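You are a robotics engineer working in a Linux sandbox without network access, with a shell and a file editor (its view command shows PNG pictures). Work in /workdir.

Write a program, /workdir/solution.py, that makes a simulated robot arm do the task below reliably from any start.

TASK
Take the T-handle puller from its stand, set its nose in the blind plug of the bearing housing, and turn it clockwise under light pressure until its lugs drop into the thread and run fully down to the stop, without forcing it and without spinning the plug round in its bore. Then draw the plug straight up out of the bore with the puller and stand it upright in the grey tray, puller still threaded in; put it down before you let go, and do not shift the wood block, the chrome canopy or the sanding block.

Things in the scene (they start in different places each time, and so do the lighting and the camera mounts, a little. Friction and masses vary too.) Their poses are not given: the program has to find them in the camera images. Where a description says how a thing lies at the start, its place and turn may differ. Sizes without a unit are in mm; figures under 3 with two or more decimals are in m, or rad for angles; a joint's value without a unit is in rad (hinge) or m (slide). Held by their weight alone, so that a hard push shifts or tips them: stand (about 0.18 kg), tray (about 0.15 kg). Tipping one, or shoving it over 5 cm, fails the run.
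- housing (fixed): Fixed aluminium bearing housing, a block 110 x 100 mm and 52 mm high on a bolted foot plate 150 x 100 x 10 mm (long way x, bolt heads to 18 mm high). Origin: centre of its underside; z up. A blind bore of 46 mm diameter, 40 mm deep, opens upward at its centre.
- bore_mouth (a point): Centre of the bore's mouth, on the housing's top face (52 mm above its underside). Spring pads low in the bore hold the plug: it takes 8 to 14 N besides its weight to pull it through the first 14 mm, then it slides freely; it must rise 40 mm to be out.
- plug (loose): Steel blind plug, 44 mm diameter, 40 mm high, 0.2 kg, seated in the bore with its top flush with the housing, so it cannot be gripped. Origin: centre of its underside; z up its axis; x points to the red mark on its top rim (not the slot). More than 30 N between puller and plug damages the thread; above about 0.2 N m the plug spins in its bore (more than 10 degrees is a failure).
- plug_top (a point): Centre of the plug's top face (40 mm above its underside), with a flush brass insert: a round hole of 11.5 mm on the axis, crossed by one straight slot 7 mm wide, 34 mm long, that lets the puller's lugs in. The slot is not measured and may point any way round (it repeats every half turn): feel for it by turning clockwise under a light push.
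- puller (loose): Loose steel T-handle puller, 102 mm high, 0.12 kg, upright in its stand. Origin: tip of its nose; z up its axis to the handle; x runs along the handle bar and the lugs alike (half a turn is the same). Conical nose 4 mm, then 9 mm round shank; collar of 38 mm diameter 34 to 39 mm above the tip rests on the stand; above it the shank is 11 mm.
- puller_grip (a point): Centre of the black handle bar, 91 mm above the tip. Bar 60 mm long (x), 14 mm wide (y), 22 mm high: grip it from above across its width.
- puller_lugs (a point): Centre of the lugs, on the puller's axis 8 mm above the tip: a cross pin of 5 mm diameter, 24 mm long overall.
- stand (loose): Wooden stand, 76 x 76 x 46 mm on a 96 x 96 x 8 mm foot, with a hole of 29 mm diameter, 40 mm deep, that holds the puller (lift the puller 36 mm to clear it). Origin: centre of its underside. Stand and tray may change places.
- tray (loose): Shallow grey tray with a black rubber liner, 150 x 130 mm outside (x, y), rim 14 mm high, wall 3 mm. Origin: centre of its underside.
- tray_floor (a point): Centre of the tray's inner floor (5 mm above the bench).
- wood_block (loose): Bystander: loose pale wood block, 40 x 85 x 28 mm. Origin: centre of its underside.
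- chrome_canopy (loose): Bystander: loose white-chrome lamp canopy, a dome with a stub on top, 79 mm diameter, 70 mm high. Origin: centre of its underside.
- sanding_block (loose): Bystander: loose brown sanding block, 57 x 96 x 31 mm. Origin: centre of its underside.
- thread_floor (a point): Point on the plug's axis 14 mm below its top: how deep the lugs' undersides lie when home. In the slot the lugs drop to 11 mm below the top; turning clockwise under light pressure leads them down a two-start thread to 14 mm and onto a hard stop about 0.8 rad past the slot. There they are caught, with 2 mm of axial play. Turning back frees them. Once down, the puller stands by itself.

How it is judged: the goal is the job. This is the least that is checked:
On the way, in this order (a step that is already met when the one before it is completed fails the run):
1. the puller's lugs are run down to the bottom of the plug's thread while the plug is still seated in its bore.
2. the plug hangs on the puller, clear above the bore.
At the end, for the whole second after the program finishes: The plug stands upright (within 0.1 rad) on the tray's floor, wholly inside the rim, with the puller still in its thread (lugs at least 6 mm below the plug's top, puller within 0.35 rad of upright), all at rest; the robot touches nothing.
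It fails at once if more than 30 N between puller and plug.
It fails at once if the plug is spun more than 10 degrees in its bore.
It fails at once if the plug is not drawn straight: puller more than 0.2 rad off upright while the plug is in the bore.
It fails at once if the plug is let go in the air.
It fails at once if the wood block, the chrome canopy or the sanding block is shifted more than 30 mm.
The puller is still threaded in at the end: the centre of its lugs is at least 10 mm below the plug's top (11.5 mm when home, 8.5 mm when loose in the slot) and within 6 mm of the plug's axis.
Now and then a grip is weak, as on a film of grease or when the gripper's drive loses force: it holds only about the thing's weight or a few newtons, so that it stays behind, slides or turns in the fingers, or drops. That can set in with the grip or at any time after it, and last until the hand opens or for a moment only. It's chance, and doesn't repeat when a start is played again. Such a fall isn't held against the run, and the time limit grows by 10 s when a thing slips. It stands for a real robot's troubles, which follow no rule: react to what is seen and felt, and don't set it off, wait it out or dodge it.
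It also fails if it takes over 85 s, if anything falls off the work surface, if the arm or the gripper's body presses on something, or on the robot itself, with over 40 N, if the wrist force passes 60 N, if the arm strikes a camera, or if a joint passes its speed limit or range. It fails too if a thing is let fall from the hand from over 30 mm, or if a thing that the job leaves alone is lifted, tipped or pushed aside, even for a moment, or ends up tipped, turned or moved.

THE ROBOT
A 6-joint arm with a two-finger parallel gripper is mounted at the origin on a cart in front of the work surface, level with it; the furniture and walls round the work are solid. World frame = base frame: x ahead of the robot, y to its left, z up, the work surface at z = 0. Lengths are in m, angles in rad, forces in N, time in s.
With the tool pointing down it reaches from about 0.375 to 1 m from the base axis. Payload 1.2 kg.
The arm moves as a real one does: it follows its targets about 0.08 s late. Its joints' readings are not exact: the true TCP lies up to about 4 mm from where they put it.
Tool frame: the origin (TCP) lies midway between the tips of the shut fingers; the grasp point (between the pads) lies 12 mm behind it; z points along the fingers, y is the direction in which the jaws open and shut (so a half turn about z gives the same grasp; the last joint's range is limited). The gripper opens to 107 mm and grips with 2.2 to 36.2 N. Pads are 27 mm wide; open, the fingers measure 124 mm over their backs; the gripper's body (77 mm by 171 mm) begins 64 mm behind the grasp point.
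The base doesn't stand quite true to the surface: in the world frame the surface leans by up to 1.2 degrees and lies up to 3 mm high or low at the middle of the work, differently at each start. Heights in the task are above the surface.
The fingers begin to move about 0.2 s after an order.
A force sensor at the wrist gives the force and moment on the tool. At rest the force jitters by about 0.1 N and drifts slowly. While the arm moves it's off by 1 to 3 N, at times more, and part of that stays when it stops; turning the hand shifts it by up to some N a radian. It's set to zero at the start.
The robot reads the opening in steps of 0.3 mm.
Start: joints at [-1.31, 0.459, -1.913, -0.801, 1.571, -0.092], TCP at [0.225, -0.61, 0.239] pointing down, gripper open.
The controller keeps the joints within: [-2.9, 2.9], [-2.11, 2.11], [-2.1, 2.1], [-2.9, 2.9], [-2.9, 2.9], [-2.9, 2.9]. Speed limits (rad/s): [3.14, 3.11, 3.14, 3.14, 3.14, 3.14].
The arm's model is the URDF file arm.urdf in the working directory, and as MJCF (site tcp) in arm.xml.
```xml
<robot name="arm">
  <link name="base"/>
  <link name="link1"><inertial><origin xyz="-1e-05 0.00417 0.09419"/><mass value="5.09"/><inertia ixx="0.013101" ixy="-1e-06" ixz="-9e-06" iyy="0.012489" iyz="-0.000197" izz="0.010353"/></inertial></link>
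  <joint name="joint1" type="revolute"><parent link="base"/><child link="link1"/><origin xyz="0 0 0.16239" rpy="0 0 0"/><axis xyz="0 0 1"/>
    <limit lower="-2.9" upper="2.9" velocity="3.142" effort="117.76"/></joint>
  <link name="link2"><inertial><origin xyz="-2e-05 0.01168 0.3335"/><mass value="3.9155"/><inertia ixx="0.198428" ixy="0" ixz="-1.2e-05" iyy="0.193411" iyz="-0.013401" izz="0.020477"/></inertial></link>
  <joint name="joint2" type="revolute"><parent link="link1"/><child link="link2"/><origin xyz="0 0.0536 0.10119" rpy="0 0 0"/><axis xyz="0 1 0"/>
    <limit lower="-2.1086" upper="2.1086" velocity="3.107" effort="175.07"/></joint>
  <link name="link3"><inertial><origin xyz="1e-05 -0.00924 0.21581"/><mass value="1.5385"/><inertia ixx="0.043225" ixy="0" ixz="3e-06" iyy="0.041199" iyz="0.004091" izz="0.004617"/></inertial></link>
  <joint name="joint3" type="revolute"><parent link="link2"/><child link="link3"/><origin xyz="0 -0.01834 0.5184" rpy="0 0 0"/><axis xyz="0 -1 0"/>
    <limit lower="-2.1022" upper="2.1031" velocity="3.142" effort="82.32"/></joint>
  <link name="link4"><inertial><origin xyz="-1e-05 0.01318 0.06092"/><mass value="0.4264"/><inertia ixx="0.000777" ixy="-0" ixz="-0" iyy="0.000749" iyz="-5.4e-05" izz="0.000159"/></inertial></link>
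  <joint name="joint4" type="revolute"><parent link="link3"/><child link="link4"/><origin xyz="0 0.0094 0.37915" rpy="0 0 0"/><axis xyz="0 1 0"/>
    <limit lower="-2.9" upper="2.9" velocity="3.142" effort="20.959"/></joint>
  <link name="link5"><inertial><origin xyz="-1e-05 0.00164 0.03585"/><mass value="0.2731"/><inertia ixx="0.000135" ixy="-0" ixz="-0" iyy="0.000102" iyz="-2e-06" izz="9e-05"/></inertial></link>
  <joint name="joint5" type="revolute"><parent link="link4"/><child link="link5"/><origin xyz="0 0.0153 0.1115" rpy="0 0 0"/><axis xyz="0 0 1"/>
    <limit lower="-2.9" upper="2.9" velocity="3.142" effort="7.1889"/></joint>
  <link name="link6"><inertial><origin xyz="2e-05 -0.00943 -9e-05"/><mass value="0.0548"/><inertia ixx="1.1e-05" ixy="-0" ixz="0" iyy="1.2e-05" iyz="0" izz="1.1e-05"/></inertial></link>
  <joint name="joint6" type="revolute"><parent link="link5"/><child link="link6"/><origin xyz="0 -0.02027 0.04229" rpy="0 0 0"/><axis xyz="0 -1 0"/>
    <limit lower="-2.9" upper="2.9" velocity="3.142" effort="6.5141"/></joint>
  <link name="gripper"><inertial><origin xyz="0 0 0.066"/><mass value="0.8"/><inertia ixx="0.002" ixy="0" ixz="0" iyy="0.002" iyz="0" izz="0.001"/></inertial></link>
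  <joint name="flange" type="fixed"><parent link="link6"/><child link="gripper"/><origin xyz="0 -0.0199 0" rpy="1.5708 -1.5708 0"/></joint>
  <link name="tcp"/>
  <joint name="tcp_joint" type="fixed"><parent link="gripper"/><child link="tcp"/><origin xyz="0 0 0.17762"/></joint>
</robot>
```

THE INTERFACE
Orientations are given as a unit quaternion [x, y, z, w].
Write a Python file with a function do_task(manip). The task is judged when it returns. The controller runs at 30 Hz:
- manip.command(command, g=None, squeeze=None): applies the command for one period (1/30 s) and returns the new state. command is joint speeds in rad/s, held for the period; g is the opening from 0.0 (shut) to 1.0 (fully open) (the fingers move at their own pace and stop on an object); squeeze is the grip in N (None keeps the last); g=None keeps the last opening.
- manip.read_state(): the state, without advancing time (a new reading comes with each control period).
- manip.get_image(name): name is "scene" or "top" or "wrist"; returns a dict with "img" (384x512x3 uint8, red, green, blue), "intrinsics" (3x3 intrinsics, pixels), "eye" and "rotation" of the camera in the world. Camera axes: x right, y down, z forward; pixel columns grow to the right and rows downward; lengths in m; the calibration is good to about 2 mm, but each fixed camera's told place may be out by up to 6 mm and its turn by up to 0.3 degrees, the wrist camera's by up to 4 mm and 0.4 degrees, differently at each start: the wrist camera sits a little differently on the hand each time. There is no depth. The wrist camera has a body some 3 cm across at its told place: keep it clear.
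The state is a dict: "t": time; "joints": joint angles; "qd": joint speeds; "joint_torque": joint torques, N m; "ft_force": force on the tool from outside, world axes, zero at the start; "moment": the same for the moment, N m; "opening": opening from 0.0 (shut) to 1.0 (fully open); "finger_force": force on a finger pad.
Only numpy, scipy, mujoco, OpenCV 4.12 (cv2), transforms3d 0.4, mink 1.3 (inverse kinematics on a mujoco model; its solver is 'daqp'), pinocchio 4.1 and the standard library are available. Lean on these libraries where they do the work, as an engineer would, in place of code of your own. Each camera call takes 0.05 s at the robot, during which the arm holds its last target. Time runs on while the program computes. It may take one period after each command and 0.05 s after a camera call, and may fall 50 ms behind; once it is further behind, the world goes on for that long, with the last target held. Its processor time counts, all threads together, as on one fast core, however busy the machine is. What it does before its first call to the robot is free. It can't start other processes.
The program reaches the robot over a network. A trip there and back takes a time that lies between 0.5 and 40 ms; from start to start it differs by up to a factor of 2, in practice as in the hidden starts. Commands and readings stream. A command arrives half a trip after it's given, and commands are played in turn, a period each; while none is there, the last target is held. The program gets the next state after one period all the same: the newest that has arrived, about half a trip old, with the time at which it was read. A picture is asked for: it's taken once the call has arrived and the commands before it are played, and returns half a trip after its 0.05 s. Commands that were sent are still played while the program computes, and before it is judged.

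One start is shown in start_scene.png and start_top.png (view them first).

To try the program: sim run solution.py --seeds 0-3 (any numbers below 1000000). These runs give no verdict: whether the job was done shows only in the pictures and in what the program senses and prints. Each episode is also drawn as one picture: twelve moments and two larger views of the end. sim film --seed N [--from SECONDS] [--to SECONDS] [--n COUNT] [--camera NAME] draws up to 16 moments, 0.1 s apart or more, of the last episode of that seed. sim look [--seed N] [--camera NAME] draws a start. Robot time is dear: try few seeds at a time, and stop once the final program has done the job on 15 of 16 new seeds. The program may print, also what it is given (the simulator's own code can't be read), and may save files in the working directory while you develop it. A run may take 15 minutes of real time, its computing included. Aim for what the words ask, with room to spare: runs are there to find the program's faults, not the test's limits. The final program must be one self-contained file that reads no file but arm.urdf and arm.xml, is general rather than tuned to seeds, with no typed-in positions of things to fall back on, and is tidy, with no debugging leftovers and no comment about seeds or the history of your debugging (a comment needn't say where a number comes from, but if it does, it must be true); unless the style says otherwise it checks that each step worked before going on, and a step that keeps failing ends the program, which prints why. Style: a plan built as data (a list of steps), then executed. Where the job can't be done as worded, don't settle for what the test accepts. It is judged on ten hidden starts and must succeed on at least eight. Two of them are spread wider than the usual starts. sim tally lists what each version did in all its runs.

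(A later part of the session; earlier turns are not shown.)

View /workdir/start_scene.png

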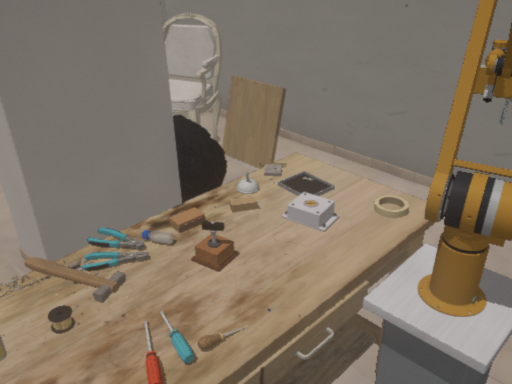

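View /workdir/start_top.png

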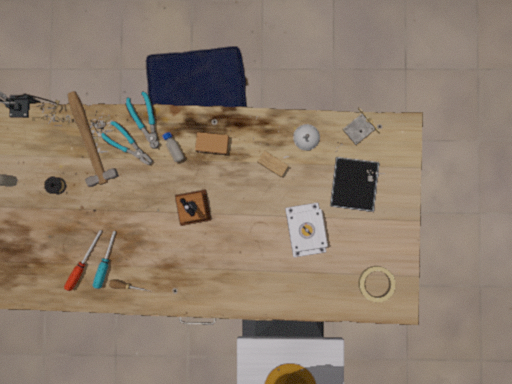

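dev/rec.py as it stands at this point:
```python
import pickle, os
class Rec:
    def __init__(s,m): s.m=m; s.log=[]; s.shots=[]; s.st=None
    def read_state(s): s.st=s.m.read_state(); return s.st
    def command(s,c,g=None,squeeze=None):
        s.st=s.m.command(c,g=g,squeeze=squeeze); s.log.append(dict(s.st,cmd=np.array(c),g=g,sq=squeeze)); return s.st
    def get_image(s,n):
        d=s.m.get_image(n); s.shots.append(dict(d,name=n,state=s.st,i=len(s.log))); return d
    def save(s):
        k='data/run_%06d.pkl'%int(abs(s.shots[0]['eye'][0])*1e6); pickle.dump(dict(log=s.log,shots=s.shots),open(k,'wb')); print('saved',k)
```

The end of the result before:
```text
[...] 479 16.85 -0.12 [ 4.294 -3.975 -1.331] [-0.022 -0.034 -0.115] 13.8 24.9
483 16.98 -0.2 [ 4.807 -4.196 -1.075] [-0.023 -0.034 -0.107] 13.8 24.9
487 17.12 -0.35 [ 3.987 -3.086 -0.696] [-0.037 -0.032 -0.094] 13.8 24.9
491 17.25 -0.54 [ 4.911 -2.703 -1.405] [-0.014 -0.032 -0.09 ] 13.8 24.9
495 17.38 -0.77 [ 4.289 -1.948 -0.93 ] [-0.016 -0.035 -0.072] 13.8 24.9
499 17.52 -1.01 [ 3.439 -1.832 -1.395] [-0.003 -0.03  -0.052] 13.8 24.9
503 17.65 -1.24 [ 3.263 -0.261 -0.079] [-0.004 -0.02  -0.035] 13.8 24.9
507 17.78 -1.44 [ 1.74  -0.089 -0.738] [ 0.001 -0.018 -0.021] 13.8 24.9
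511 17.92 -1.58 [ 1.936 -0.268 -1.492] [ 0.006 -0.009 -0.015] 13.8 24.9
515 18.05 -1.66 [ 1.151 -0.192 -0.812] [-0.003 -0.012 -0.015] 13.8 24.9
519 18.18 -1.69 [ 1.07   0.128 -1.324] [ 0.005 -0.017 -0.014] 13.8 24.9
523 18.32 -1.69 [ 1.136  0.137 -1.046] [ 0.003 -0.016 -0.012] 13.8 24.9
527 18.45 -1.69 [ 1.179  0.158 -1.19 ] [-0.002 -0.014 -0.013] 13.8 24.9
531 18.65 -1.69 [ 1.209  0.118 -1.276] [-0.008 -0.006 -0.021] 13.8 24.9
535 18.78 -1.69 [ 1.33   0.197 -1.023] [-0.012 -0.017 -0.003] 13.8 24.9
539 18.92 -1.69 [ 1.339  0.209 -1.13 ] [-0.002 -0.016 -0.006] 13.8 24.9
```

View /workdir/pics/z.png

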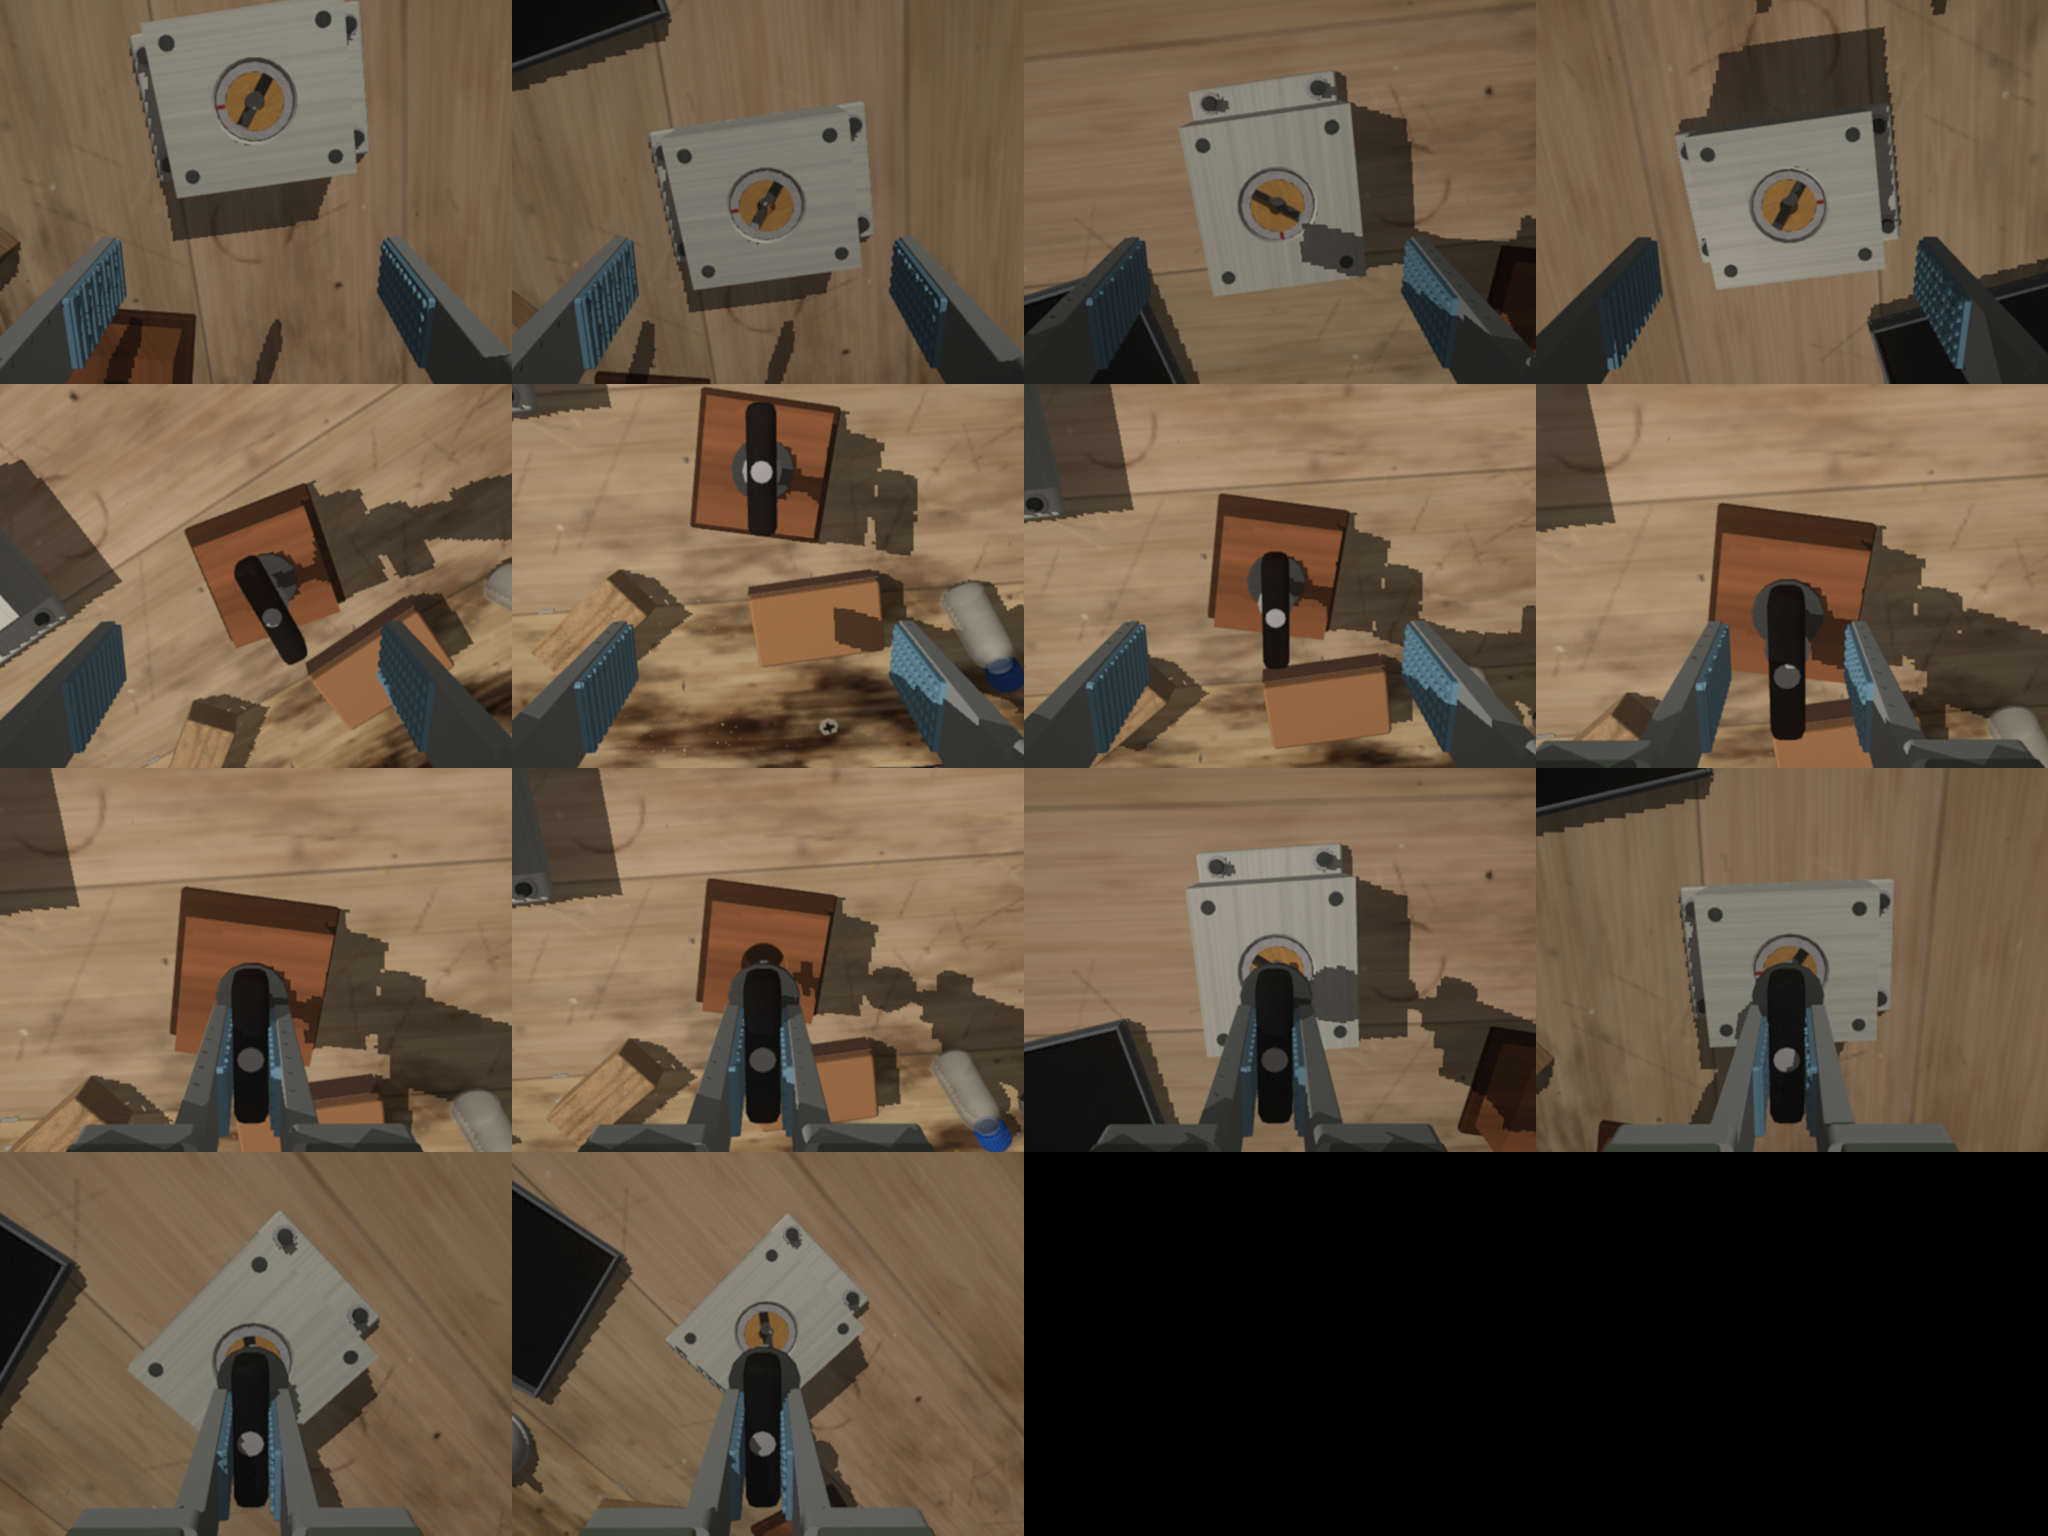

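```bash
cd /workdir; cat > solution.py <<'E'
"""Thread a T-handle puller into a blind plug, draw the plug and stand it in the tray.

The job is the list PLAN at the end of this file. Each step checks its own result; a step that
fails sends the run back to an earlier one, and a step that keeps failing ends it.
Units are m, rad, N and s. A yaw is counted anticlockwise as seen from above.
"""
from collections import Counter, namedtuple
from enum import Enum, auto

import cv2
import mink
import mujoco
import numpy as np
from scipy.optimize import least_squares
from scipy.spatial.transform import Rotation

cv2.setNumThreads(1)

DT = 1 / 30
UP = np.array([0.0, 0.0, 1.0])

# The parts. Depths are those of the puller's tip below the plug's top.
HOUSING_TOP = 0.052
STAND_TOP = 0.046
TRAY_FLOOR = 0.005
PLUG_HEIGHT = 0.040
PULLER_HEIGHT = 0.102
COLLAR_HEIGHT = 0.034
BAR_WIDTH = 0.014
BAR_HEIGHT = 0.022
DEPTH_ON_TOP = 0.0055
DEPTH_IN_SLOT = 0.0165
DEPTH_HOME = 0.0195
THREAD_PLAY = 0.002
THREAD_TURN = 0.8

# The hand.
STROKE = 0.107
GRIP_DEPTH = BAR_HEIGHT / 2 + 0.012     # TCP below the top of the bar
SENSOR_TO_NOSE = 0.26
JOINT_RANGE = np.array([2.88, 2.09, 2.09, 2.885, 2.88, 2.88])
OUTWARD, FOLDED = "outward", "folded"   # the two ways the wrist can point the tool down

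# How the job is done.
SQUEEZE = 35.0
PUSH = 4.0
STOP_TORQUE = 0.07
PULL_LIMIT = 24.0
CLEARANCE = 0.085       # of a carried thing above the bench
FLIP_HEIGHT = 0.24
TWIST_RANGE = (-2.2, 2.4)   # last joint, keeping the camera clear of the wrist
SLIP = 0.002
TRIES = 4


class Setback(Exception):
    """A step did not get its result."""


class Dropped(Setback):
    """The puller is no longer between the fingers."""


def heading(angle):
    return np.stack([np.cos(angle), np.sin(angle)], -1)


def level(angle):
    return np.array([np.cos(angle), np.sin(angle), 0.0])


def bearing(point):
    return np.arctan2(point[1], point[0])


def at_height(point, z):
    return np.array([point[0], point[1], z])


def half_turn(angle):
    """The angle modulo half a turn, between -pi/2 and pi/2."""
    return (angle + np.pi / 2) % np.pi - np.pi / 2


def require(condition, complaint):
    if not condition:
        raise Setback(complaint)


# ------------------------------------------------------------------------------------ seeing

class View:
    """A picture and the camera that took it."""

    def __init__(self, shot):
        self.img = np.asarray(shot["img"], np.float32)
        self.K = np.array(shot["intrinsics"], float)
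        self.eye = np.array(shot["eye"], float)
        self.R = Rotation.from_quat(shot["rotation"]).as_matrix()

    def project(self, point):
        c = self.K @ self.R.T @ (point - self.eye)
        return c[:2] / c[2]


class Map:
    """A view redrawn to scale on a level plane, as log brightness and two shadow-proof hues."""

    def __init__(self, view, centre, half_size, res):
        self.res = res
        half = np.broadcast_to(half_size, 2)
        self.corner = np.asarray(centre) - np.r_[half, 0]
        to_pixel = view.K @ view.R.T @ np.column_stack([[res, 0, 0], [0, res, 0], self.corner - view.eye])
        rgb = cv2.warpPerspective(view.img, to_pixel, tuple(int(n) + 1 for n in 2 * half / res),
                                  flags=cv2.INTER_LINEAR | cv2.WARP_INVERSE_MAP,
                                  borderMode=cv2.BORDER_REPLICATE)
        r, g, b = cv2.split(np.log(rgb + 12))
        self.light, self.warm, self.red = (r + g + b) / 3, r - b, r - g

    def best(self, score):
        _, value, _, (col, row) = cv2.minMaxLoc(score)
        return value, self.corner + self.res * np.array([col, row, 0.0])

    def sample(self, layer, xy):
        cell = ((xy - self.corner[:2]) / self.res).astype(np.float32)
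        return cv2.remap(layer, cell[..., 0], cell[..., 1], cv2.INTER_LINEAR, borderMode=cv2.BORDER_REPLICATE)

    def _offsets(self, reach):
        n = int(reach / self.res) + 1
        return np.mgrid[-n:n + 1, -n:n + 1][::-1] * self.res

    def ring(self, layer, inner, outer):
        """Mean of the layer over a ring about each cell."""
        r = np.hypot(*self._offsets(outer))
        mask = ((r >= inner) & (r <= outer)).astype(np.float32)
        return cv2.filter2D(layer, -1, mask / mask.sum())

    def patch(self, layer, yaw, along, across):
        """Mean of the layer over a turned rectangle beside each cell."""
        x, y = self._offsets(np.hypot(np.abs(along).max(), np.abs(across).max()))
        a, b = x * np.cos(yaw) + y * np.sin(yaw), y * np.cos(yaw) - x * np.sin(yaw)
        mask = ((a >= along[0]) & (a <= along[1]) & (b >= across[0]) & (b <= across[1])).astype(np.float32)
        return cv2.filter2D(layer, -1, mask / mask.sum())

    def circle(self, layer, centre, radius, slack):
        """Fit a circle at which the layer falls outward: its centre and the share of its rim seen."""
        rays = heading(np.linspace(0, 2 * np.pi, 72, endpoint=False))
        fit = np.r_[centre[:2], radius]
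        for reach in (slack, slack / 2):
            r = fit[2] + np.linspace(-reach, reach, 41)
            values = self.sample(layer, fit[:2] + rays[:, None] * r[None, :, None])
            fall = -np.gradient(cv2.GaussianBlur(values, (9, 1), 2), axis=1)
            weight = np.maximum(fall - 0.6 * fall.max(1, keepdims=True), 0) + 1e-9
            rim = fit[:2] + rays * (weight @ r / weight.sum(1))[:, None]
            out = least_squares(lambda c: np.linalg.norm(rim - c[:2], axis=1) - c[2], fit,
                                loss="cauchy", f_scale=2e-4, x_scale=1e-3, max_nfev=15)
            fit = out.x
        return at_height(fit, self.corner[2]), np.mean(np.abs(out.fun) < 5e-4)


def bench_map(view, z, res=0.003):
    """The part of the bench that lies within the arm's reach."""
    return Map(view, (0.62, 0.0, z), (0.38, 0.62), res)


def find_housing(view):
    """A brass disc in an even, pale, colourless face."""
    m = bench_map(view, HOUSING_TOP)
    face = m.ring(m.warm, 0.025, 0.046)
    uneven = np.sqrt(np.maximum(m.ring(m.warm ** 2, 0.025, 0.046) - face ** 2, 0))
    dull = np.maximum(np.median(m.light) - m.ring(m.light, 0.025, 0.046), 0)
    brass = np.minimum(m.ring(m.warm, 0.006, 0.015) - face, 2 * (np.median(m.warm) - face))
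    score, centre = m.best(brass - 2 * uneven - dull)
    require(score > 0.15, "the housing is not to be seen")
    return centre


def find_stand(view):
    """Red-brown wood round a colourless centre, redder than the bench about it."""
    m = bench_map(view, STAND_TOP)
    wood = m.ring(m.red, 0.022, 0.038)
    score, centre = m.best(wood - np.maximum(m.ring(m.red, 0, 0.016), m.ring(m.red, 0.075, 0.09)))
    require(score > 0.08, "the stand is not to be seen")
    return centre


def find_tray(view):
    """A rectangle of the tray's size, darker and less warm than the bench on all four sides."""
    m = bench_map(view, TRAY_FLOOR, 0.004)
    tone = m.light + m.warm
    quarters = [(x, y) for x in ((-0.068, 0), (0, 0.068)) for y in ((-0.058, 0), (0, 0.058))]
    sides = [((0.078, 0.095), (-0.06, 0.06)), ((-0.095, -0.078), (-0.06, 0.06)),
             ((-0.07, 0.07), (0.068, 0.085)), ((-0.07, 0.07), (-0.085, -0.068))]
    found = []
    for yaw in np.arange(0, np.pi, np.pi / 18):
        inside = np.max([m.patch(tone, yaw, *q) for q in quarters], 0)
        outside = np.min([m.patch(tone, yaw, *s) for s in sides], 0)
        found.append(m.best(outside - inside))
    score, centre = max(found, key=lambda f: f[0])
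    require(score > 0.3, "the tray is not to be seen")
    return centre


def tray_spots(view, centre):
    """Places near the tray's middle for the plug, the clearest and most central first."""
    m = Map(view, centre, 0.06, 0.002)
    litter = m.ring((m.light > np.median(m.light) + 0.5).astype(np.float32), 0, 0.028)
    offsets = np.vstack([[0, 0], *(r * heading(np.arange(12) * np.pi / 6) for r in (0.012, 0.024))])
    cost = m.sample(litter, (centre[:2] + offsets)[None])[0] + 0.3 * np.linalg.norm(offsets, axis=1)
    return [centre + np.r_[offsets[i], 0] for i in np.argsort(cost)]


def see_plug(view, guess):
    """Centre of the brass insert and the yaw at which its slot seems to lie."""
    m = Map(view, guess, 0.05, 0.0005)
    score, centre = m.best(m.ring(m.warm, 0.007, 0.016) - m.ring(m.warm, 0.019, 0.030))
    centre, rim = m.circle(m.warm, centre, 0.017, 0.004)
    require(score > 0.15 and rim > 0.6, "the plug is not to be seen")
    angles = np.radians(np.arange(360))
    round_hole = centre[:2] + heading(angles)[:, None] * np.linspace(0.009, 0.015, 9)[None, :, None]
    brass = m.sample(m.warm, round_hole).mean(1)
    gap = np.maximum(np.median(brass) - brass - 0.2 * np.ptp(brass), 0)
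    return centre, np.angle(gap @ np.exp(2j * angles)) / 2


def find_cap(view, guess, reach, yaws):
    """The steel cap in the middle of the black bar: its centre, and which yaw the bar has."""
    m = Map(view, guess, reach, 0.001)
    cap = m.ring(m.light, 0, 0.004) - np.abs(m.ring(m.warm, 0, 0.004))
    found = []
    for yaw in yaws:
        bar = np.maximum(*(m.patch(m.light, yaw, arm, (-0.004, 0.004))
                           for arm in ((0.007, 0.026), (-0.026, -0.007))))
        found.append((*m.best(cap - 2 * bar + np.median(m.light)), yaw))
    score, centre, yaw = max(found, key=lambda f: f[0])
    m = Map(view, centre, 0.012, 0.0003)
    centre, rim = m.circle(m.light, centre, 0.0053, 0.002)
    note("cap", score, rim)
    require(score > 0.5 and rim > 0.5, "the top of the handle is not to be seen")
    return centre, yaw


def see_handle(view, guess, reach=0.06):
    """Centre of the top of an upright puller's handle and the yaw of its bar."""
    centre, yaw = find_cap(view, guess, reach, np.arange(0, np.pi, np.pi / 12))
    m = Map(view, centre, 0.03, 0.0004)
    along, across = np.meshgrid(np.linspace(-0.022, 0.022, 45), np.linspace(-0.018, 0.018, 91))

    def edge_sharpness(a):
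        grid = centre[:2] + along[..., None] * heading(a) + across[..., None] * heading(a + np.pi / 2)
        rise = np.diff(m.sample(m.light, grid).mean(1))
        return rise[45:].max() - rise[:45].min()

    return centre, max(yaw + np.arange(-0.3, 0.3, 0.01), key=edge_sharpness)


class Triangulator:
    """Solves for points seen by the wrist camera together with the error in its mounting."""

    def __init__(self):
        self.tracks = []
        self.mount = np.zeros(6)

    def locate(self, sightings):
        """sightings: (view, where the point seems to be) for one new point."""
        tracks = self.tracks + [[(view, view.project(p), p) for view, p in sightings]]
        first = np.array([track[-1][2] for track in tracks])

        def errors(x):
            turn, points = Rotation.from_rotvec(x[:3]).as_matrix(), x[6:].reshape(-1, 3)
            misses = []
            for point, track in zip(points, tracks):
                for view, pixel, _ in track:
                    c = view.K @ turn.T @ (view.R.T @ (point - view.eye) - x[3:6])
                    misses.append((c[:2] / c[2] - pixel) / 0.4)
            return np.concatenate([x[:3] / 0.004, x[3:6] / 0.0025, (points - first)[:, 2] / 0.03, *misses])

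        out = least_squares(errors, np.r_[self.mount, first.ravel()], x_scale=1e-3, max_nfev=20)
        note("located", out.x[-3:], "mount", out.x[:6], "miss", np.abs(out.fun[-2 * len(sightings):]).max())
        require(np.abs(out.fun[-2 * len(sightings):]).max() < 6, "the views disagree")
        self.tracks, self.mount = tracks, out.x[:6]
        return out.x[-3:]

    def corrected(self, shot):
        view = View(shot)
        view.eye = view.eye + view.R @ self.mount[3:]
        view.R = view.R @ Rotation.from_rotvec(self.mount[:3]).as_matrix()
        return view


# ------------------------------------------------------------------------------------ moving

def tool_rotation(yaw):
    """Tool pointing down, its x axis at the yaw."""
    return Rotation.from_euler("ZX", [yaw, np.pi]).as_matrix()


def ease(seconds):
    u = np.linspace(0, 1, int(seconds / DT) + 2)[1:]
    return u ** 3 * (10 - 15 * u + 6 * u ** 2)


def twist_yaw(pos, wrist, twist):
    """The yaw of the tool over pos when the last joint stands at twist."""
    shoulder = bearing(pos) - np.arcsin(0.06 / np.hypot(pos[0], pos[1]))
    return shoulder + (np.pi if wrist == FOLDED else 0.0) - twist


def nearest_yaw(yaw, pos, wrist, twist=0.0):
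    """The yaw, or the one half a turn on, whichever puts the last joint nearer to twist."""
    wanted = twist_yaw(pos, wrist, twist)
    return wanted + half_turn(yaw - wanted)


class Arm:
    """Streams tool poses to the joints. Where a pose is out of reach the tool leans to get there."""

    def __init__(self, manip):
        self.manip = manip
        model = mujoco.MjModel.from_xml_path("arm.xml")
        model.jnt_range[:] = np.column_stack([-JOINT_RANGE, JOINT_RANGE])
        self.config = mink.Configuration(model)
        self.limits = [mink.ConfigurationLimit(model, gain=1.0)]
        self.task = mink.FrameTask("tcp", "site", position_cost=1.0, orientation_cost=0.02)
        self.state = manip.read_state()
        self.q = np.array(self.state["joints"], float)
        self.pos, rotation = self.fk(self.q)
        self.wrist = OUTWARD if self.q[4] > 0 else FOLDED
        self.yaw = nearest_yaw(bearing(rotation[:, 0]), self.pos, self.wrist, self.q[5])
        self.holding = False
        self.bias = np.zeros((1, 6))
        self.zero = np.zeros(6)
        self.record = None

    def fk(self, q):
        self.config.update(np.array(q, float))
        pose = self.config.get_transform_frame_to_world("tcp", "site")
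        return pose.translation().copy(), pose.rotation().as_matrix()

    def ik(self, pos, rotation, q, rounds=2):
        self.config.update(q)
        self.task.set_target(mink.SE3.from_rotation_and_translation(mink.SO3.from_matrix(rotation), pos))
        for _ in range(rounds):
            change = mink.solve_ik(self.config, [self.task], 1.0, "daqp", damping=1e-6, limits=self.limits)
            self.config.integrate_inplace(change, 1.0)
        return self.config.q.copy()

    def posture(self, pos, yaw, wrist):
        bent = [0.55, -1.8, -0.78, 1.57] if wrist == OUTWARD else [0.8, -1.4, 2.51, -1.57]
        seed = np.r_[bearing(pos), bent, twist_yaw(pos, wrist, 0) - yaw]
        return self.ik(pos, tool_rotation(yaw), seed, rounds=8)

    def reaches(self, point, heights, wrist):
        """Whether the tool can point straight down over the point at these heights."""
        poses = (self.fk(self.posture(at_height(point, z), twist_yaw(point, wrist, 0), wrist)) for z in heights)
        return all(np.hypot(*rotation[:2, 2]) < 0.01 for _, rotation in poses)

    @property
    def tcp(self):
        return self.fk(self.state["joints"])[0]

    @property
    def gap(self):
        return self.state["opening"] * STROKE

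    def raw_wrench(self):
        return np.r_[self.state["ft_force"], self.state["moment"]]

    def wrench(self):
        """Force and moment since the last tare, less the shift that turning the hand causes."""
        shift = np.polynomial.polynomial.polyval(self.state["joints"][5], self.bias)
        return self.raw_wrench() - shift - self.zero

    def mean_wrench(self, periods=6):
        samples = []
        for _ in range(periods):
            self.send(self.q)
            samples.append(self.wrench())
        return np.mean(samples, 0)

    def tare(self):
        self.zero = self.zero + self.mean_wrench()

    def send(self, q, **grip):
        speed = (np.clip(q, -JOINT_RANGE, JOINT_RANGE) - self.q) / DT
        speed /= max(1.0, np.abs(speed).max() / 2.7)
        self.q = self.q + speed * DT
        self.state = self.manip.command(speed, **grip)
        if self.record is not None:
            self.record.append(np.r_[self.state["joints"][5], self.raw_wrench()])

    def step(self, pos, yaw):
        self.pos, self.yaw = pos, yaw
        self.send(self.ik(pos, tool_rotation(yaw), self.q))

    def wait(self, seconds, **grip):
        for _ in range(round(seconds / DT)):
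            self.send(self.q, **grip)

    def check_hold(self):
        if self.holding and self.gap < BAR_WIDTH - 0.002:
            self.holding = False
            raise Dropped("the puller slipped out of the fingers")

    def move(self, pos, yaw=None, speed=0.3):
        """A smooth move along an arc about the base."""
        yaw = self.yaw if yaw is None else yaw
        a, b = (np.array([np.hypot(p[0], p[1]), bearing(p), p[2], y]) for p, y in ((self.pos, self.yaw), (pos, yaw)))
        distance, twist = np.linalg.norm(pos - self.pos), abs(b[3] - a[3] - b[1] + a[1])
        if distance < 1e-4 and twist < 1e-3:
            return
        for s in ease(max(distance / speed, 2 * np.sqrt(distance), twist / 1.3, 0.6 * np.sqrt(twist))):
            radius, angle, z, y = a + s * (b - a)
            self.step(radius * level(angle) + z * UP, y)

    def travel(self, pos, yaw, wrist, height, speed=0.3):
        """Up to a safe height, across (turning the wrist over if need be) and down to pos."""
        if wrist != self.wrist:
            height = max(height, FLIP_HEIGHT)
        above = at_height(pos, max(height, pos[2]))
        self.move(at_height(self.pos, max(height, self.pos[2])))
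        if wrist == self.wrist:
            self.move(above, yaw, speed)
        else:
            start, end = self.q, self.posture(above, yaw, wrist)
            for s in ease(np.abs(end - start).max() / 1.25):
                self.send(start + s * (end - start))
            self.pos, self.yaw, self.wrist = above, yaw, wrist
        self.move(pos)

    def comply(self, rise, clockwise=0.0):
        """One period at the given rates, giving way to any side force on the puller's nose."""
        moment = self.wrench()[3:]
        side = np.array([-moment[1], moment[0], 0.0]) / SENSOR_TO_NOSE
        size = np.linalg.norm(side) + 1e-9
        give = side / size * np.clip(0.001 * (size - 0.5), 0, 0.004)
        self.step(self.pos + (give + rise * UP) * DT, self.yaw - clockwise * DT)
        self.check_hold()

    def press(self, clockwise, feed=0.0):
        """One period of turning under a light push; the turn eases off as it meets resistance."""
        wrench = self.wrench()
        rise = np.clip(0.0007 * (wrench[2] - PUSH), -0.003, 0.008) - feed
        self.comply(rise, clockwise * np.clip(2 - 2 * wrench[5] / STOP_TORQUE, -1, 1))

    def lower_until_touch(self, lowest, force, speed):
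        """Go down until the force is felt (True) or the TCP is at its lowest (False)."""
        felt = 0
        while felt < 2 and self.tcp[2] > lowest:
            push = self.wrench()[2]
            felt = felt + 1 if push > force else 0
            self.comply(-speed * np.clip(1.4 - push / force, 0.0, 1.0))
        return felt >= 2

    def close(self):
        self.wait(0.4, g=0.0, squeeze=SQUEEZE)
        for _ in range(30):
            before = self.gap
            self.wait(0.1)
            if before - self.gap < 0.0005:
                break

    def open(self, gap=0.05):
        self.holding = False
        self.wait(0.6, g=gap / STROKE)


# ------------------------------------------------------------------------------------ the job

class Stage(Enum):
    """How far the puller has come."""
    IN_STAND = auto()
    LIFTED = auto()
    OVER_PLUG = auto()
    NOSE_IN = auto()
    AT_SLOT = auto()
    IN_SLOT = auto()
    THREADED = auto()
    DRAWN = auto()
    OVER_TRAY = auto()
    SET_DOWN = auto()


class Job:
    """What is known of the scene, and the steps that act on it."""

    def __init__(self, manip):
        self.manip = manip
        self.arm = Arm(manip)
        self.eyes = Triangulator()
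        self.stage = Stage.IN_STAND
        self.lost = False       # the puller fell and has not been found yet
        self.slipped = False    # the present grip has given way
        self.misses = 0         # tries at the plug that have failed
        self.plug = self.slot = self.plug_wrist = None
        self.stand = self.stand_wrist = None
        self.spot = self.spot_wrist = None
        self.cap = self.bar = None      # top of the handle and its yaw while not in the hand
        self.nose = None        # of the puller below the TCP
        self.cap_in_hand = None
        self.top_depth = None

    # What the steps share.

    @property
    def bench(self):
        return self.plug[2] - HOUSING_TOP

    @property
    def depth(self):
        return self.plug[2] - (self.arm.tcp[2] - self.nose)

    def tcp_height(self, depth):
        return self.plug[2] - depth + self.nose

    def look(self):
        self.arm.wait(0.3)
        return View(self.manip.get_image("wrist"))

    def wrist_for(self, point, heights):
        """The present wrist posture if it reaches the point, else the other."""
        for wrist in sorted((FOLDED, OUTWARD), key=lambda w: w != self.arm.wrist):
            if self.arm.reaches(point, heights, wrist):
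                return wrist
        raise Setback("the puller is out of reach")

    def check_grip(self):
        """See how far the puller has slid between the fingers, and allow for it."""
        arm = self.arm
        arm.check_hold()
        view = self.eyes.corrected(self.manip.get_image("wrist"))
        pos, rotation = arm.fk(arm.state["joints"])
        expected = pos + rotation[:, 2] * (self.nose - PULLER_HEIGHT)
        try:
            cap, _ = find_cap(view, expected, 0.04, [arm.yaw])
        except Setback:
            self.slipped = True
            return
        eye, ray = rotation.T @ (view.eye - pos), rotation.T @ (cap - view.eye)
        below = eye[2] - eye[0] * ray[2] / ray[0]
        if self.cap_in_hand is None:
            self.cap_in_hand = (below, self.nose)
        slide = below - self.cap_in_hand[0]
        self.nose = self.cap_in_hand[1] + slide
        self.slipped |= abs(slide) > SLIP or self.weak_grip()
        note("slide", slide, "slipped", self.slipped)

    def weak_grip(self):
        return self.arm.state["finger_force"] < SQUEEZE / 2 or self.arm.gap > BAR_WIDTH + 0.002

    def let_go(self):
        """Open the hand on a puller that stands by itself, noting where it is."""
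        self.cap = self.arm.tcp + (PULLER_HEIGHT - self.nose) * UP
        self.bar = self.arm.yaw
        self.arm.open()

    def require_firm_grip(self):
        """For a puller that stands by itself: let go of it if the grip has given way."""
        self.check_grip()
        if self.slipped:
            self.let_go()
            raise Setback("the grip gave way")

    # The steps.

    def survey(self):
        arm = self.arm
        view = View(self.manip.get_image("top"))
        self.plug, self.stand = find_housing(view), find_stand(view)
        spots = tray_spots(view, find_tray(view))
        self.cap = self.stand + (PULLER_HEIGHT - COLLAR_HEIGHT) * UP
        options = []
        for wrist, other in ((FOLDED, OUTWARD), (OUTWARD, FOLDED)):
            if arm.reaches(self.plug, (0.105, 0.16), wrist):
                stand_wrist = wrist if arm.reaches(self.stand, (0.09, 0.11), wrist) else other
                spot = next((s for s in spots if arm.reaches(s, (0.1,), wrist)), None)
                wrist_turns = (stand_wrist != wrist) + 2 * (spot is None)
                place = (spots[0], other) if spot is None else (spot, wrist)
                options.append((wrist_turns, wrist, stand_wrist, *place))
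        require(options, "the housing is out of reach")
        _, self.plug_wrist, self.stand_wrist, self.spot, self.spot_wrist = min(options, key=lambda o: o[0])
        note("survey", self.plug, self.stand, self.spot, self.plug_wrist, self.stand_wrist, self.spot_wrist)

    def measure_plug(self):
        """View the plug while the hand turns through its range, which also maps the sensor's bias."""
        arm, wrist = self.arm, self.plug_wrist
        yaws = [twist_yaw(self.plug, wrist, t) for t in np.linspace(*TWIST_RANGE[::-1], 3)]
        over = self.plug + 0.085 * UP
        arm.travel(over - 0.06 * level(yaws[0]), yaws[0], wrist, 0.2, speed=0.4)
        view = self.look()
        centre, _ = see_plug(view, self.plug)
        sightings, slots = [(view, centre)], []
        arm.move(at_height(centre, over[2]))
        arm.record = []
        for yaw in yaws:
            arm.move(arm.pos, yaw)
            view = self.look()
            centre, slot = see_plug(view, centre)
            sightings.append((view, centre))
            slots.append(slot)
        record, arm.record = np.array(arm.record), None
        arm.bias = np.polynomial.polynomial.polyfit(record[:, 0], record[:, 1:], 5)
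        measured = self.eyes.locate(sightings)
        self.spot = self.spot + measured - self.plug
        self.plug, self.slot = measured, np.angle(np.exp(2j * np.array(slots)).sum()) / 2

    def measure_handle(self):
        arm = self.arm
        in_housing = self.stage in (Stage.IN_SLOT, Stage.THREADED)
        if self.stage == Stage.IN_STAND:
            wrist = self.stand_wrist
        else:
            wrist = self.plug_wrist if in_housing else self.wrist_for(self.cap, (0.1,))
        over = self.cap + 0.036 * UP
        sightings = []
        if self.bar is None:
            arm.travel(over, twist_yaw(over, wrist, -0.8), wrist, 0.16)
            view = self.look()
            self.cap, self.bar = see_handle(view, self.cap)
            sightings.append((view, self.cap))
            over = at_height(self.cap, over[2])
        yaw = nearest_yaw(self.bar, over, wrist)
        if self.stage == Stage.IN_SLOT:
            yaw = nearest_yaw(self.bar, over, wrist, -0.4)
        self.bar = None
        for back in (0.06, 0.0):
            arm.travel(over - back * level(yaw), yaw, wrist, over[2])
            view = self.look()
            centre, bar = see_handle(view, self.cap)
            sightings.append((view, centre))
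        self.cap, self.bar = self.eyes.locate(sightings), yaw + half_turn(bar - yaw)
        if self.stage == Stage.IN_STAND:
            self.stand = self.cap - (PULLER_HEIGHT - COLLAR_HEIGHT) * UP
        elif in_housing:
            self.cap = at_height(self.plug, self.cap[2])

    def grip(self):
        arm = self.arm
        arm.wait(DT, g=0.05 / STROKE)
        arm.move(at_height(self.cap, arm.pos[2]), self.bar)
        arm.move(self.cap - GRIP_DEPTH * UP, speed=0.07)
        arm.wait(0.2)
        arm.tare()
        arm.close()
        self.nose = arm.tcp[2] - (self.cap[2] - PULLER_HEIGHT)
        self.cap_in_hand, self.slipped = None, False
        if abs(arm.gap - BAR_WIDTH) > 0.002:
            arm.open()
            raise Setback("the fingers did not close on the bar")
        arm.holding = True
        self.require_firm_grip()

    def put_back(self):
        """Return the puller to its stand, to be gripped afresh."""
        arm, wrist = self.arm, self.stand_wrist
        if np.linalg.norm((arm.pos - self.stand)[:2]) > 0.005:
            arm.travel(self.stand + (self.nose + 0.01) * UP, nearest_yaw(arm.yaw, self.stand, wrist), wrist,
                       self.bench + CLEARANCE + self.nose, speed=0.2)
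        arm.wait(0.2)
        arm.tare()
        arm.lower_until_touch(self.stand[2] - COLLAR_HEIGHT + self.nose - 0.003, 3.0, 0.02)
        self.let_go()
        self.stage = Stage.IN_STAND

    def lift(self):
        arm = self.arm
        for rise in (0.012, 0.03):
            arm.move(arm.pos + rise * UP, speed=0.06)
            arm.wait(0.15)
            self.check_grip()
            if self.slipped:
                self.put_back()
                raise Setback("the grip gave way")
        self.stage = Stage.LIFTED

    def carry_to_plug(self):
        """Bring the nose over the hole, the lugs a little short of where the slot seems to be."""
        arm, wrist = self.arm, self.plug_wrist
        yaw = nearest_yaw(self.slot + 0.55, self.plug, wrist, TWIST_RANGE[0] + np.pi / 2)
        aside = (0.0, 0.003, -0.003)[self.misses % 3] * level(yaw)
        near = np.linalg.norm((arm.pos - self.plug)[:2]) < 0.01
        height = self.tcp_height(-0.01) if near else self.bench + CLEARANCE + self.nose
        arm.travel(at_height(self.plug + aside, height), yaw, wrist, height, speed=0.2)
        arm.wait(0.1)
        self.check_grip()
        arm.move(at_height(arm.pos, self.tcp_height(-0.003)), speed=0.06)
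        self.stage = Stage.OVER_PLUG

    def back_off(self, complaint):
        """Take the nose out of the plug for another try."""
        self.misses += 1
        for _ in range(120):
            if self.depth < -0.004:
                break
            self.arm.comply(0.008 if self.arm.wrench()[2] > -10 else 0.0)
        self.stage = Stage.LIFTED
        if self.slipped:
            self.put_back()
        raise Setback(complaint)

    def set_nose(self):
        arm = self.arm
        arm.wait(0.3)
        arm.tare()
        arm.lower_until_touch(self.tcp_height(DEPTH_ON_TOP + 0.003), 2.5, 0.005)
        for _ in range(60):
            if self.depth > DEPTH_ON_TOP - 0.001:
                break
            arm.press(0.0)
        for _ in range(6):
            arm.press(0.0)
        self.check_grip()
        self.top_depth = min(self.depth, DEPTH_ON_TOP + 0.0015)
        note("depth", self.depth, arm.wrench())
        if self.depth < DEPTH_ON_TOP - 0.002:
            self.back_off("the nose missed the hole")
        self.stage = Stage.NOSE_IN

    def feel_for_slot(self):
        """Turn clockwise under a light push until the lugs begin to sink."""
        arm = self.arm
        for _ in range(round(15 / DT)):
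            arm.press(0.25)
            if self.depth > self.top_depth + 0.001:
                self.check_grip()
                if self.depth > self.top_depth + 0.0007:
                    note("slot felt at", half_turn(self.slot - arm.yaw), self.depth)
                    self.stage = Stage.AT_SLOT
                    return
            if arm.q[5] > TWIST_RANGE[1] - THREAD_TURN or self.nose < PULLER_HEIGHT - GRIP_DEPTH - 0.015:
                break
        self.slot += np.pi / 2
        self.back_off("the lugs did not find the slot")

    def drop_into_slot(self):
        """Turn on to the middle of the slot while following the lugs down."""
        arm = self.arm
        to_go = half_turn(arm.yaw - self.slot)
        middle = arm.yaw - (to_go if -0.05 < to_go < 0.3 else 0.13)
        bottom = self.top_depth + DEPTH_IN_SLOT - DEPTH_ON_TOP
        for _ in range(round(6 / DT)):
            wrench = arm.wrench()
            if self.depth > bottom + 0.001 or self.depth > bottom - 0.0015 and wrench[2] > 2.5:
                break
            sink = 0.007 if self.depth < bottom - 0.002 else 0.004
            turn = 0.25 if arm.yaw > middle else 0.05 if wrench[2] > PUSH else 0.0
            arm.comply(np.clip(sink * (wrench[2] - PUSH) / 3, -sink, sink),
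                       turn if wrench[5] < STOP_TORQUE else -0.1)
        self.check_grip()
        note("depth", self.depth, arm.wrench())
        if self.depth < bottom - 0.003:
            self.back_off("the lugs did not drop")
        self.slot, self.stage = arm.yaw, Stage.IN_SLOT
        self.require_firm_grip()

    def run_down(self):
        """Turn down the thread, slowly at the last, until the stop is felt."""
        arm = self.arm
        lead = (DEPTH_HOME - DEPTH_IN_SLOT) / THREAD_TURN
        held = 0
        for _ in range(round(12 / DT)):
            turned = half_turn(self.slot - arm.yaw - THREAD_TURN / 2) + THREAD_TURN / 2
            torque = arm.wrench()[5]
            held = held + 1 if torque > 0.75 * STOP_TORQUE else 0
            if held >= 8 or turned > THREAD_TURN + 0.3 or self.weak_grip():
                break
            rate = np.interp(turned, (THREAD_TURN - 0.3, THREAD_TURN - 0.2), (0.3, 0.08))
            arm.press(rate, feed=lead * rate if torque < STOP_TORQUE / 2 else 0.0)
        self.require_firm_grip()
        note("turned", turned, "depth", self.depth, self.depth - self.top_depth, arm.wrench())
        home = self.top_depth + DEPTH_HOME - DEPTH_ON_TOP
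        if held < 8 or turned < THREAD_TURN - 0.25 or self.depth < home - 0.0015:
            arm.move(arm.pos + 0.0005 * UP, arm.yaw + min(0.2, max(turned, 0.0)))
            raise Setback("the lugs did not reach the stop")
        arm.move(arm.pos, arm.yaw + 0.01)
        self.stage = Stage.THREADED

    def draw_plug(self):
        """Pull straight up, easing off as the force nears its limit, until the plug hangs free."""
        arm = self.arm
        seated = DEPTH_HOME - THREAD_PLAY
        for rise, speed in ((0.005, 0.008), (0.017, 0.012), (PLUG_HEIGHT + 0.008, 0.035)):
            for _ in range(round(6 / DT)):
                if seated - self.depth > rise:
                    break
                arm.comply(speed * np.clip((PULL_LIMIT + arm.wrench()[2]) / 8, -0.5, 1))
            risen = seated - self.depth > rise
            arm.wait(0.15)
            self.check_grip()
            if not risen or self.slipped and rise < PLUG_HEIGHT:
                arm.lower_until_touch(self.tcp_height(seated), 1.0, 0.01)
                self.let_go()
                raise Setback("the grip gave way" if risen else "the plug is stuck")
        weight = -arm.mean_wrench()[2]
        note("weight", weight)
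        self.stage = Stage.DRAWN

    def carry_to_tray(self):
        arm, wrist = self.arm, self.spot_wrist
        hang = self.nose + PLUG_HEIGHT - DEPTH_HOME + THREAD_PLAY
        yaw = twist_yaw(self.spot, wrist, np.clip(arm.q[5], -1.8, 1.8))
        arm.travel(self.spot + (hang + 0.035) * UP, yaw, wrist, self.bench + CLEARANCE + hang, speed=0.15)
        self.check_grip()
        self.stage = Stage.OVER_TRAY

    def set_down(self):
        arm = self.arm
        standing = self.spot[2] + self.nose + PLUG_HEIGHT - DEPTH_HOME
        arm.move(at_height(self.spot, standing + 0.014), speed=0.06)
        arm.wait(0.3)
        arm.tare()
        touched = arm.lower_until_touch(standing - 0.014, 4.5, 0.009)
        borne = arm.mean_wrench()[2]
        note("set down", arm.tcp[2] - standing, borne)
        self.check_grip()
        require(borne > 2.0 and (touched or self.slipped), "the tray's floor was not felt")
        self.let_go()
        arm.move(self.cap + 0.036 * UP, speed=0.1)
        self.stage = Stage.SET_DOWN

    def inspect(self):
        view = self.look()
        cap, _ = see_handle(view, self.cap)
        note("end", cap - self.cap)
        require(np.linalg.norm(cap - self.cap) < 0.025, "the puller does not stand where it was left")


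def in_hand(stage):
    return lambda job: job.arm.holding and job.stage == stage


def hand_empty(job):
    return not job.arm.holding and job.stage != Stage.SET_DOWN


Step = namedtuple("Step", "name action when retry_from", defaults=(lambda job: True, "measure the handle"))

PLAN = [
    Step("survey the bench", Job.survey, retry_from="survey the bench"),
    Step("measure the plug", Job.measure_plug, retry_from="survey the bench"),
    Step("measure the handle", Job.measure_handle, hand_empty),
    Step("grip the handle", Job.grip, hand_empty),
    Step("lift the puller from its stand", Job.lift, in_hand(Stage.IN_STAND)),
    Step("carry it to the plug", Job.carry_to_plug, in_hand(Stage.LIFTED)),
    Step("set the nose in the plug", Job.set_nose, in_hand(Stage.OVER_PLUG)),
    Step("feel for the slot", Job.feel_for_slot, in_hand(Stage.NOSE_IN)),
    Step("drop into the slot", Job.drop_into_slot, in_hand(Stage.AT_SLOT)),
    Step("run down to the stop", Job.run_down, in_hand(Stage.IN_SLOT)),
    Step("draw the plug", Job.draw_plug, in_hand(Stage.THREADED)),
    Step("carry it to the tray", Job.carry_to_tray, in_hand(Stage.DRAWN)),
    Step("set it down and let go", Job.set_down, in_hand(Stage.OVER_TRAY)),
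    Step("inspect the result", Job.inspect),
]


def do_task(manip):
    job = Job(manip)
    names = [step.name for step in PLAN]
    failures = Counter()
    index = 0
    while index < len(PLAN):
        step = PLAN[index]
        index += 1
        if not step.when(job):
            continue
        try:
            note("==", step.name)
            step.action(job)
        except Setback as setback:
            failures[step.name] += 1
            print(f"{job.arm.state['t']:.1f} s, {step.name}: {setback}")
            if failures[step.name] >= TRIES:
                print(f"Giving up: could not {step.name}.")
                return
            index = names.index(step.retry_from)
    print(f"Done after {job.arm.state['t']:.1f} s.")
E
cat > dev/wrap.py <<'E'

_M=None
def note(*a):
    np.set_printoptions(precision=4,suppress=True,linewidth=200)
    _M.notes.append((len(_M.log),a))
    if a[0] not in ('==','cap','slide') or (a[0]=='slide' and a[3]):
        print('%.1f'%_M.st['t'],*[round(float(x),4) if isinstance(x,(float,np.floating)) else x for x in a])
_do=do_task
_w=Arm.send
def _send(self,q,**g):
    _w(self,q,**g); _M.log[-1].update(w=self.wrench(),pos=self.pos.copy(),yaw=self.yaw)
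Arm.send=_send
def do_task(m):
    global _M
    _M=Rec(m); _M.notes=[]
    try: _do(_M)
    finally:
        _M.get_image('scene'); _M.get_image('top'); _M.save()
E
sed -i 's/dict(log=s.log,shots=s.shots)/dict(log=s.log,shots=s.shots,notes=getattr(s,"notes",[]))/' dev/rec.py
cat > dev/go.sh <<'E'
cat solution.py dev/rec.py dev/wrap.py $2 > probe.py; sim run probe.py --seeds $1
E
sh dev/go.sh 20
```

```text
seed 20: ran (48.35 s, 0.4 s of it while the program computed)
  peaks (forces smoothed over 0.04 s; joint_speed as a share of its limit): {'wrist_N': 14.32, 'joint_speed': 0.78}
  printed:
    0.0 survey [ 0.453 -0.005  0.052] [0.573 0.193 0.046] [ 0.588 -0.176  0.005] folded folded folded
    9.3 located [ 0.4532 -0.0006  0.0562] mount [-0.0004 -0.0007  0.0018 -0.0002  0.0005  0.0002] miss 0.4279
    13.4 located [0.5776 0.2013 0.1184] mount [ 0.0003 -0.0003  0.0026 -0.0004  0.0008  0.0003] miss 0.4807
    15.8 slide 0.0142 slipped True
    17.1 s, lift the puller from its stand: the grip gave way
    19.2 located [0.5776 0.2018 0.1186] mount [ 0.0003 -0.0004  0.0031 -0.0003  0.0008  0.0004] miss 0.2799
    27.4 depth 0.005 [ 0.231   0.0985  4.8805 -0.0012 -0.044   0.0103]
    29.2 slot felt at -0.1107 0.006
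    31.1 depth 0.0163 [-0.616  -1.3962  3.162  -0.2582  0.0567  0.0193]
    36.7 turned 0.8203 depth 0.0189 0.014 [-0.3766  1.1269  4.4301  0.3777  0.0503  0.0674]
    40.5 weight 2.5244
    45.3 set down 0.0032 7.8292
    46.8 end [-0.0007  0.0019  0.    ]
    Done after 46.8 s.
    saved data/run_516626.pkl
seed 20 drawn, picture: /workdir/pics/film_7_20.png
1 run
```

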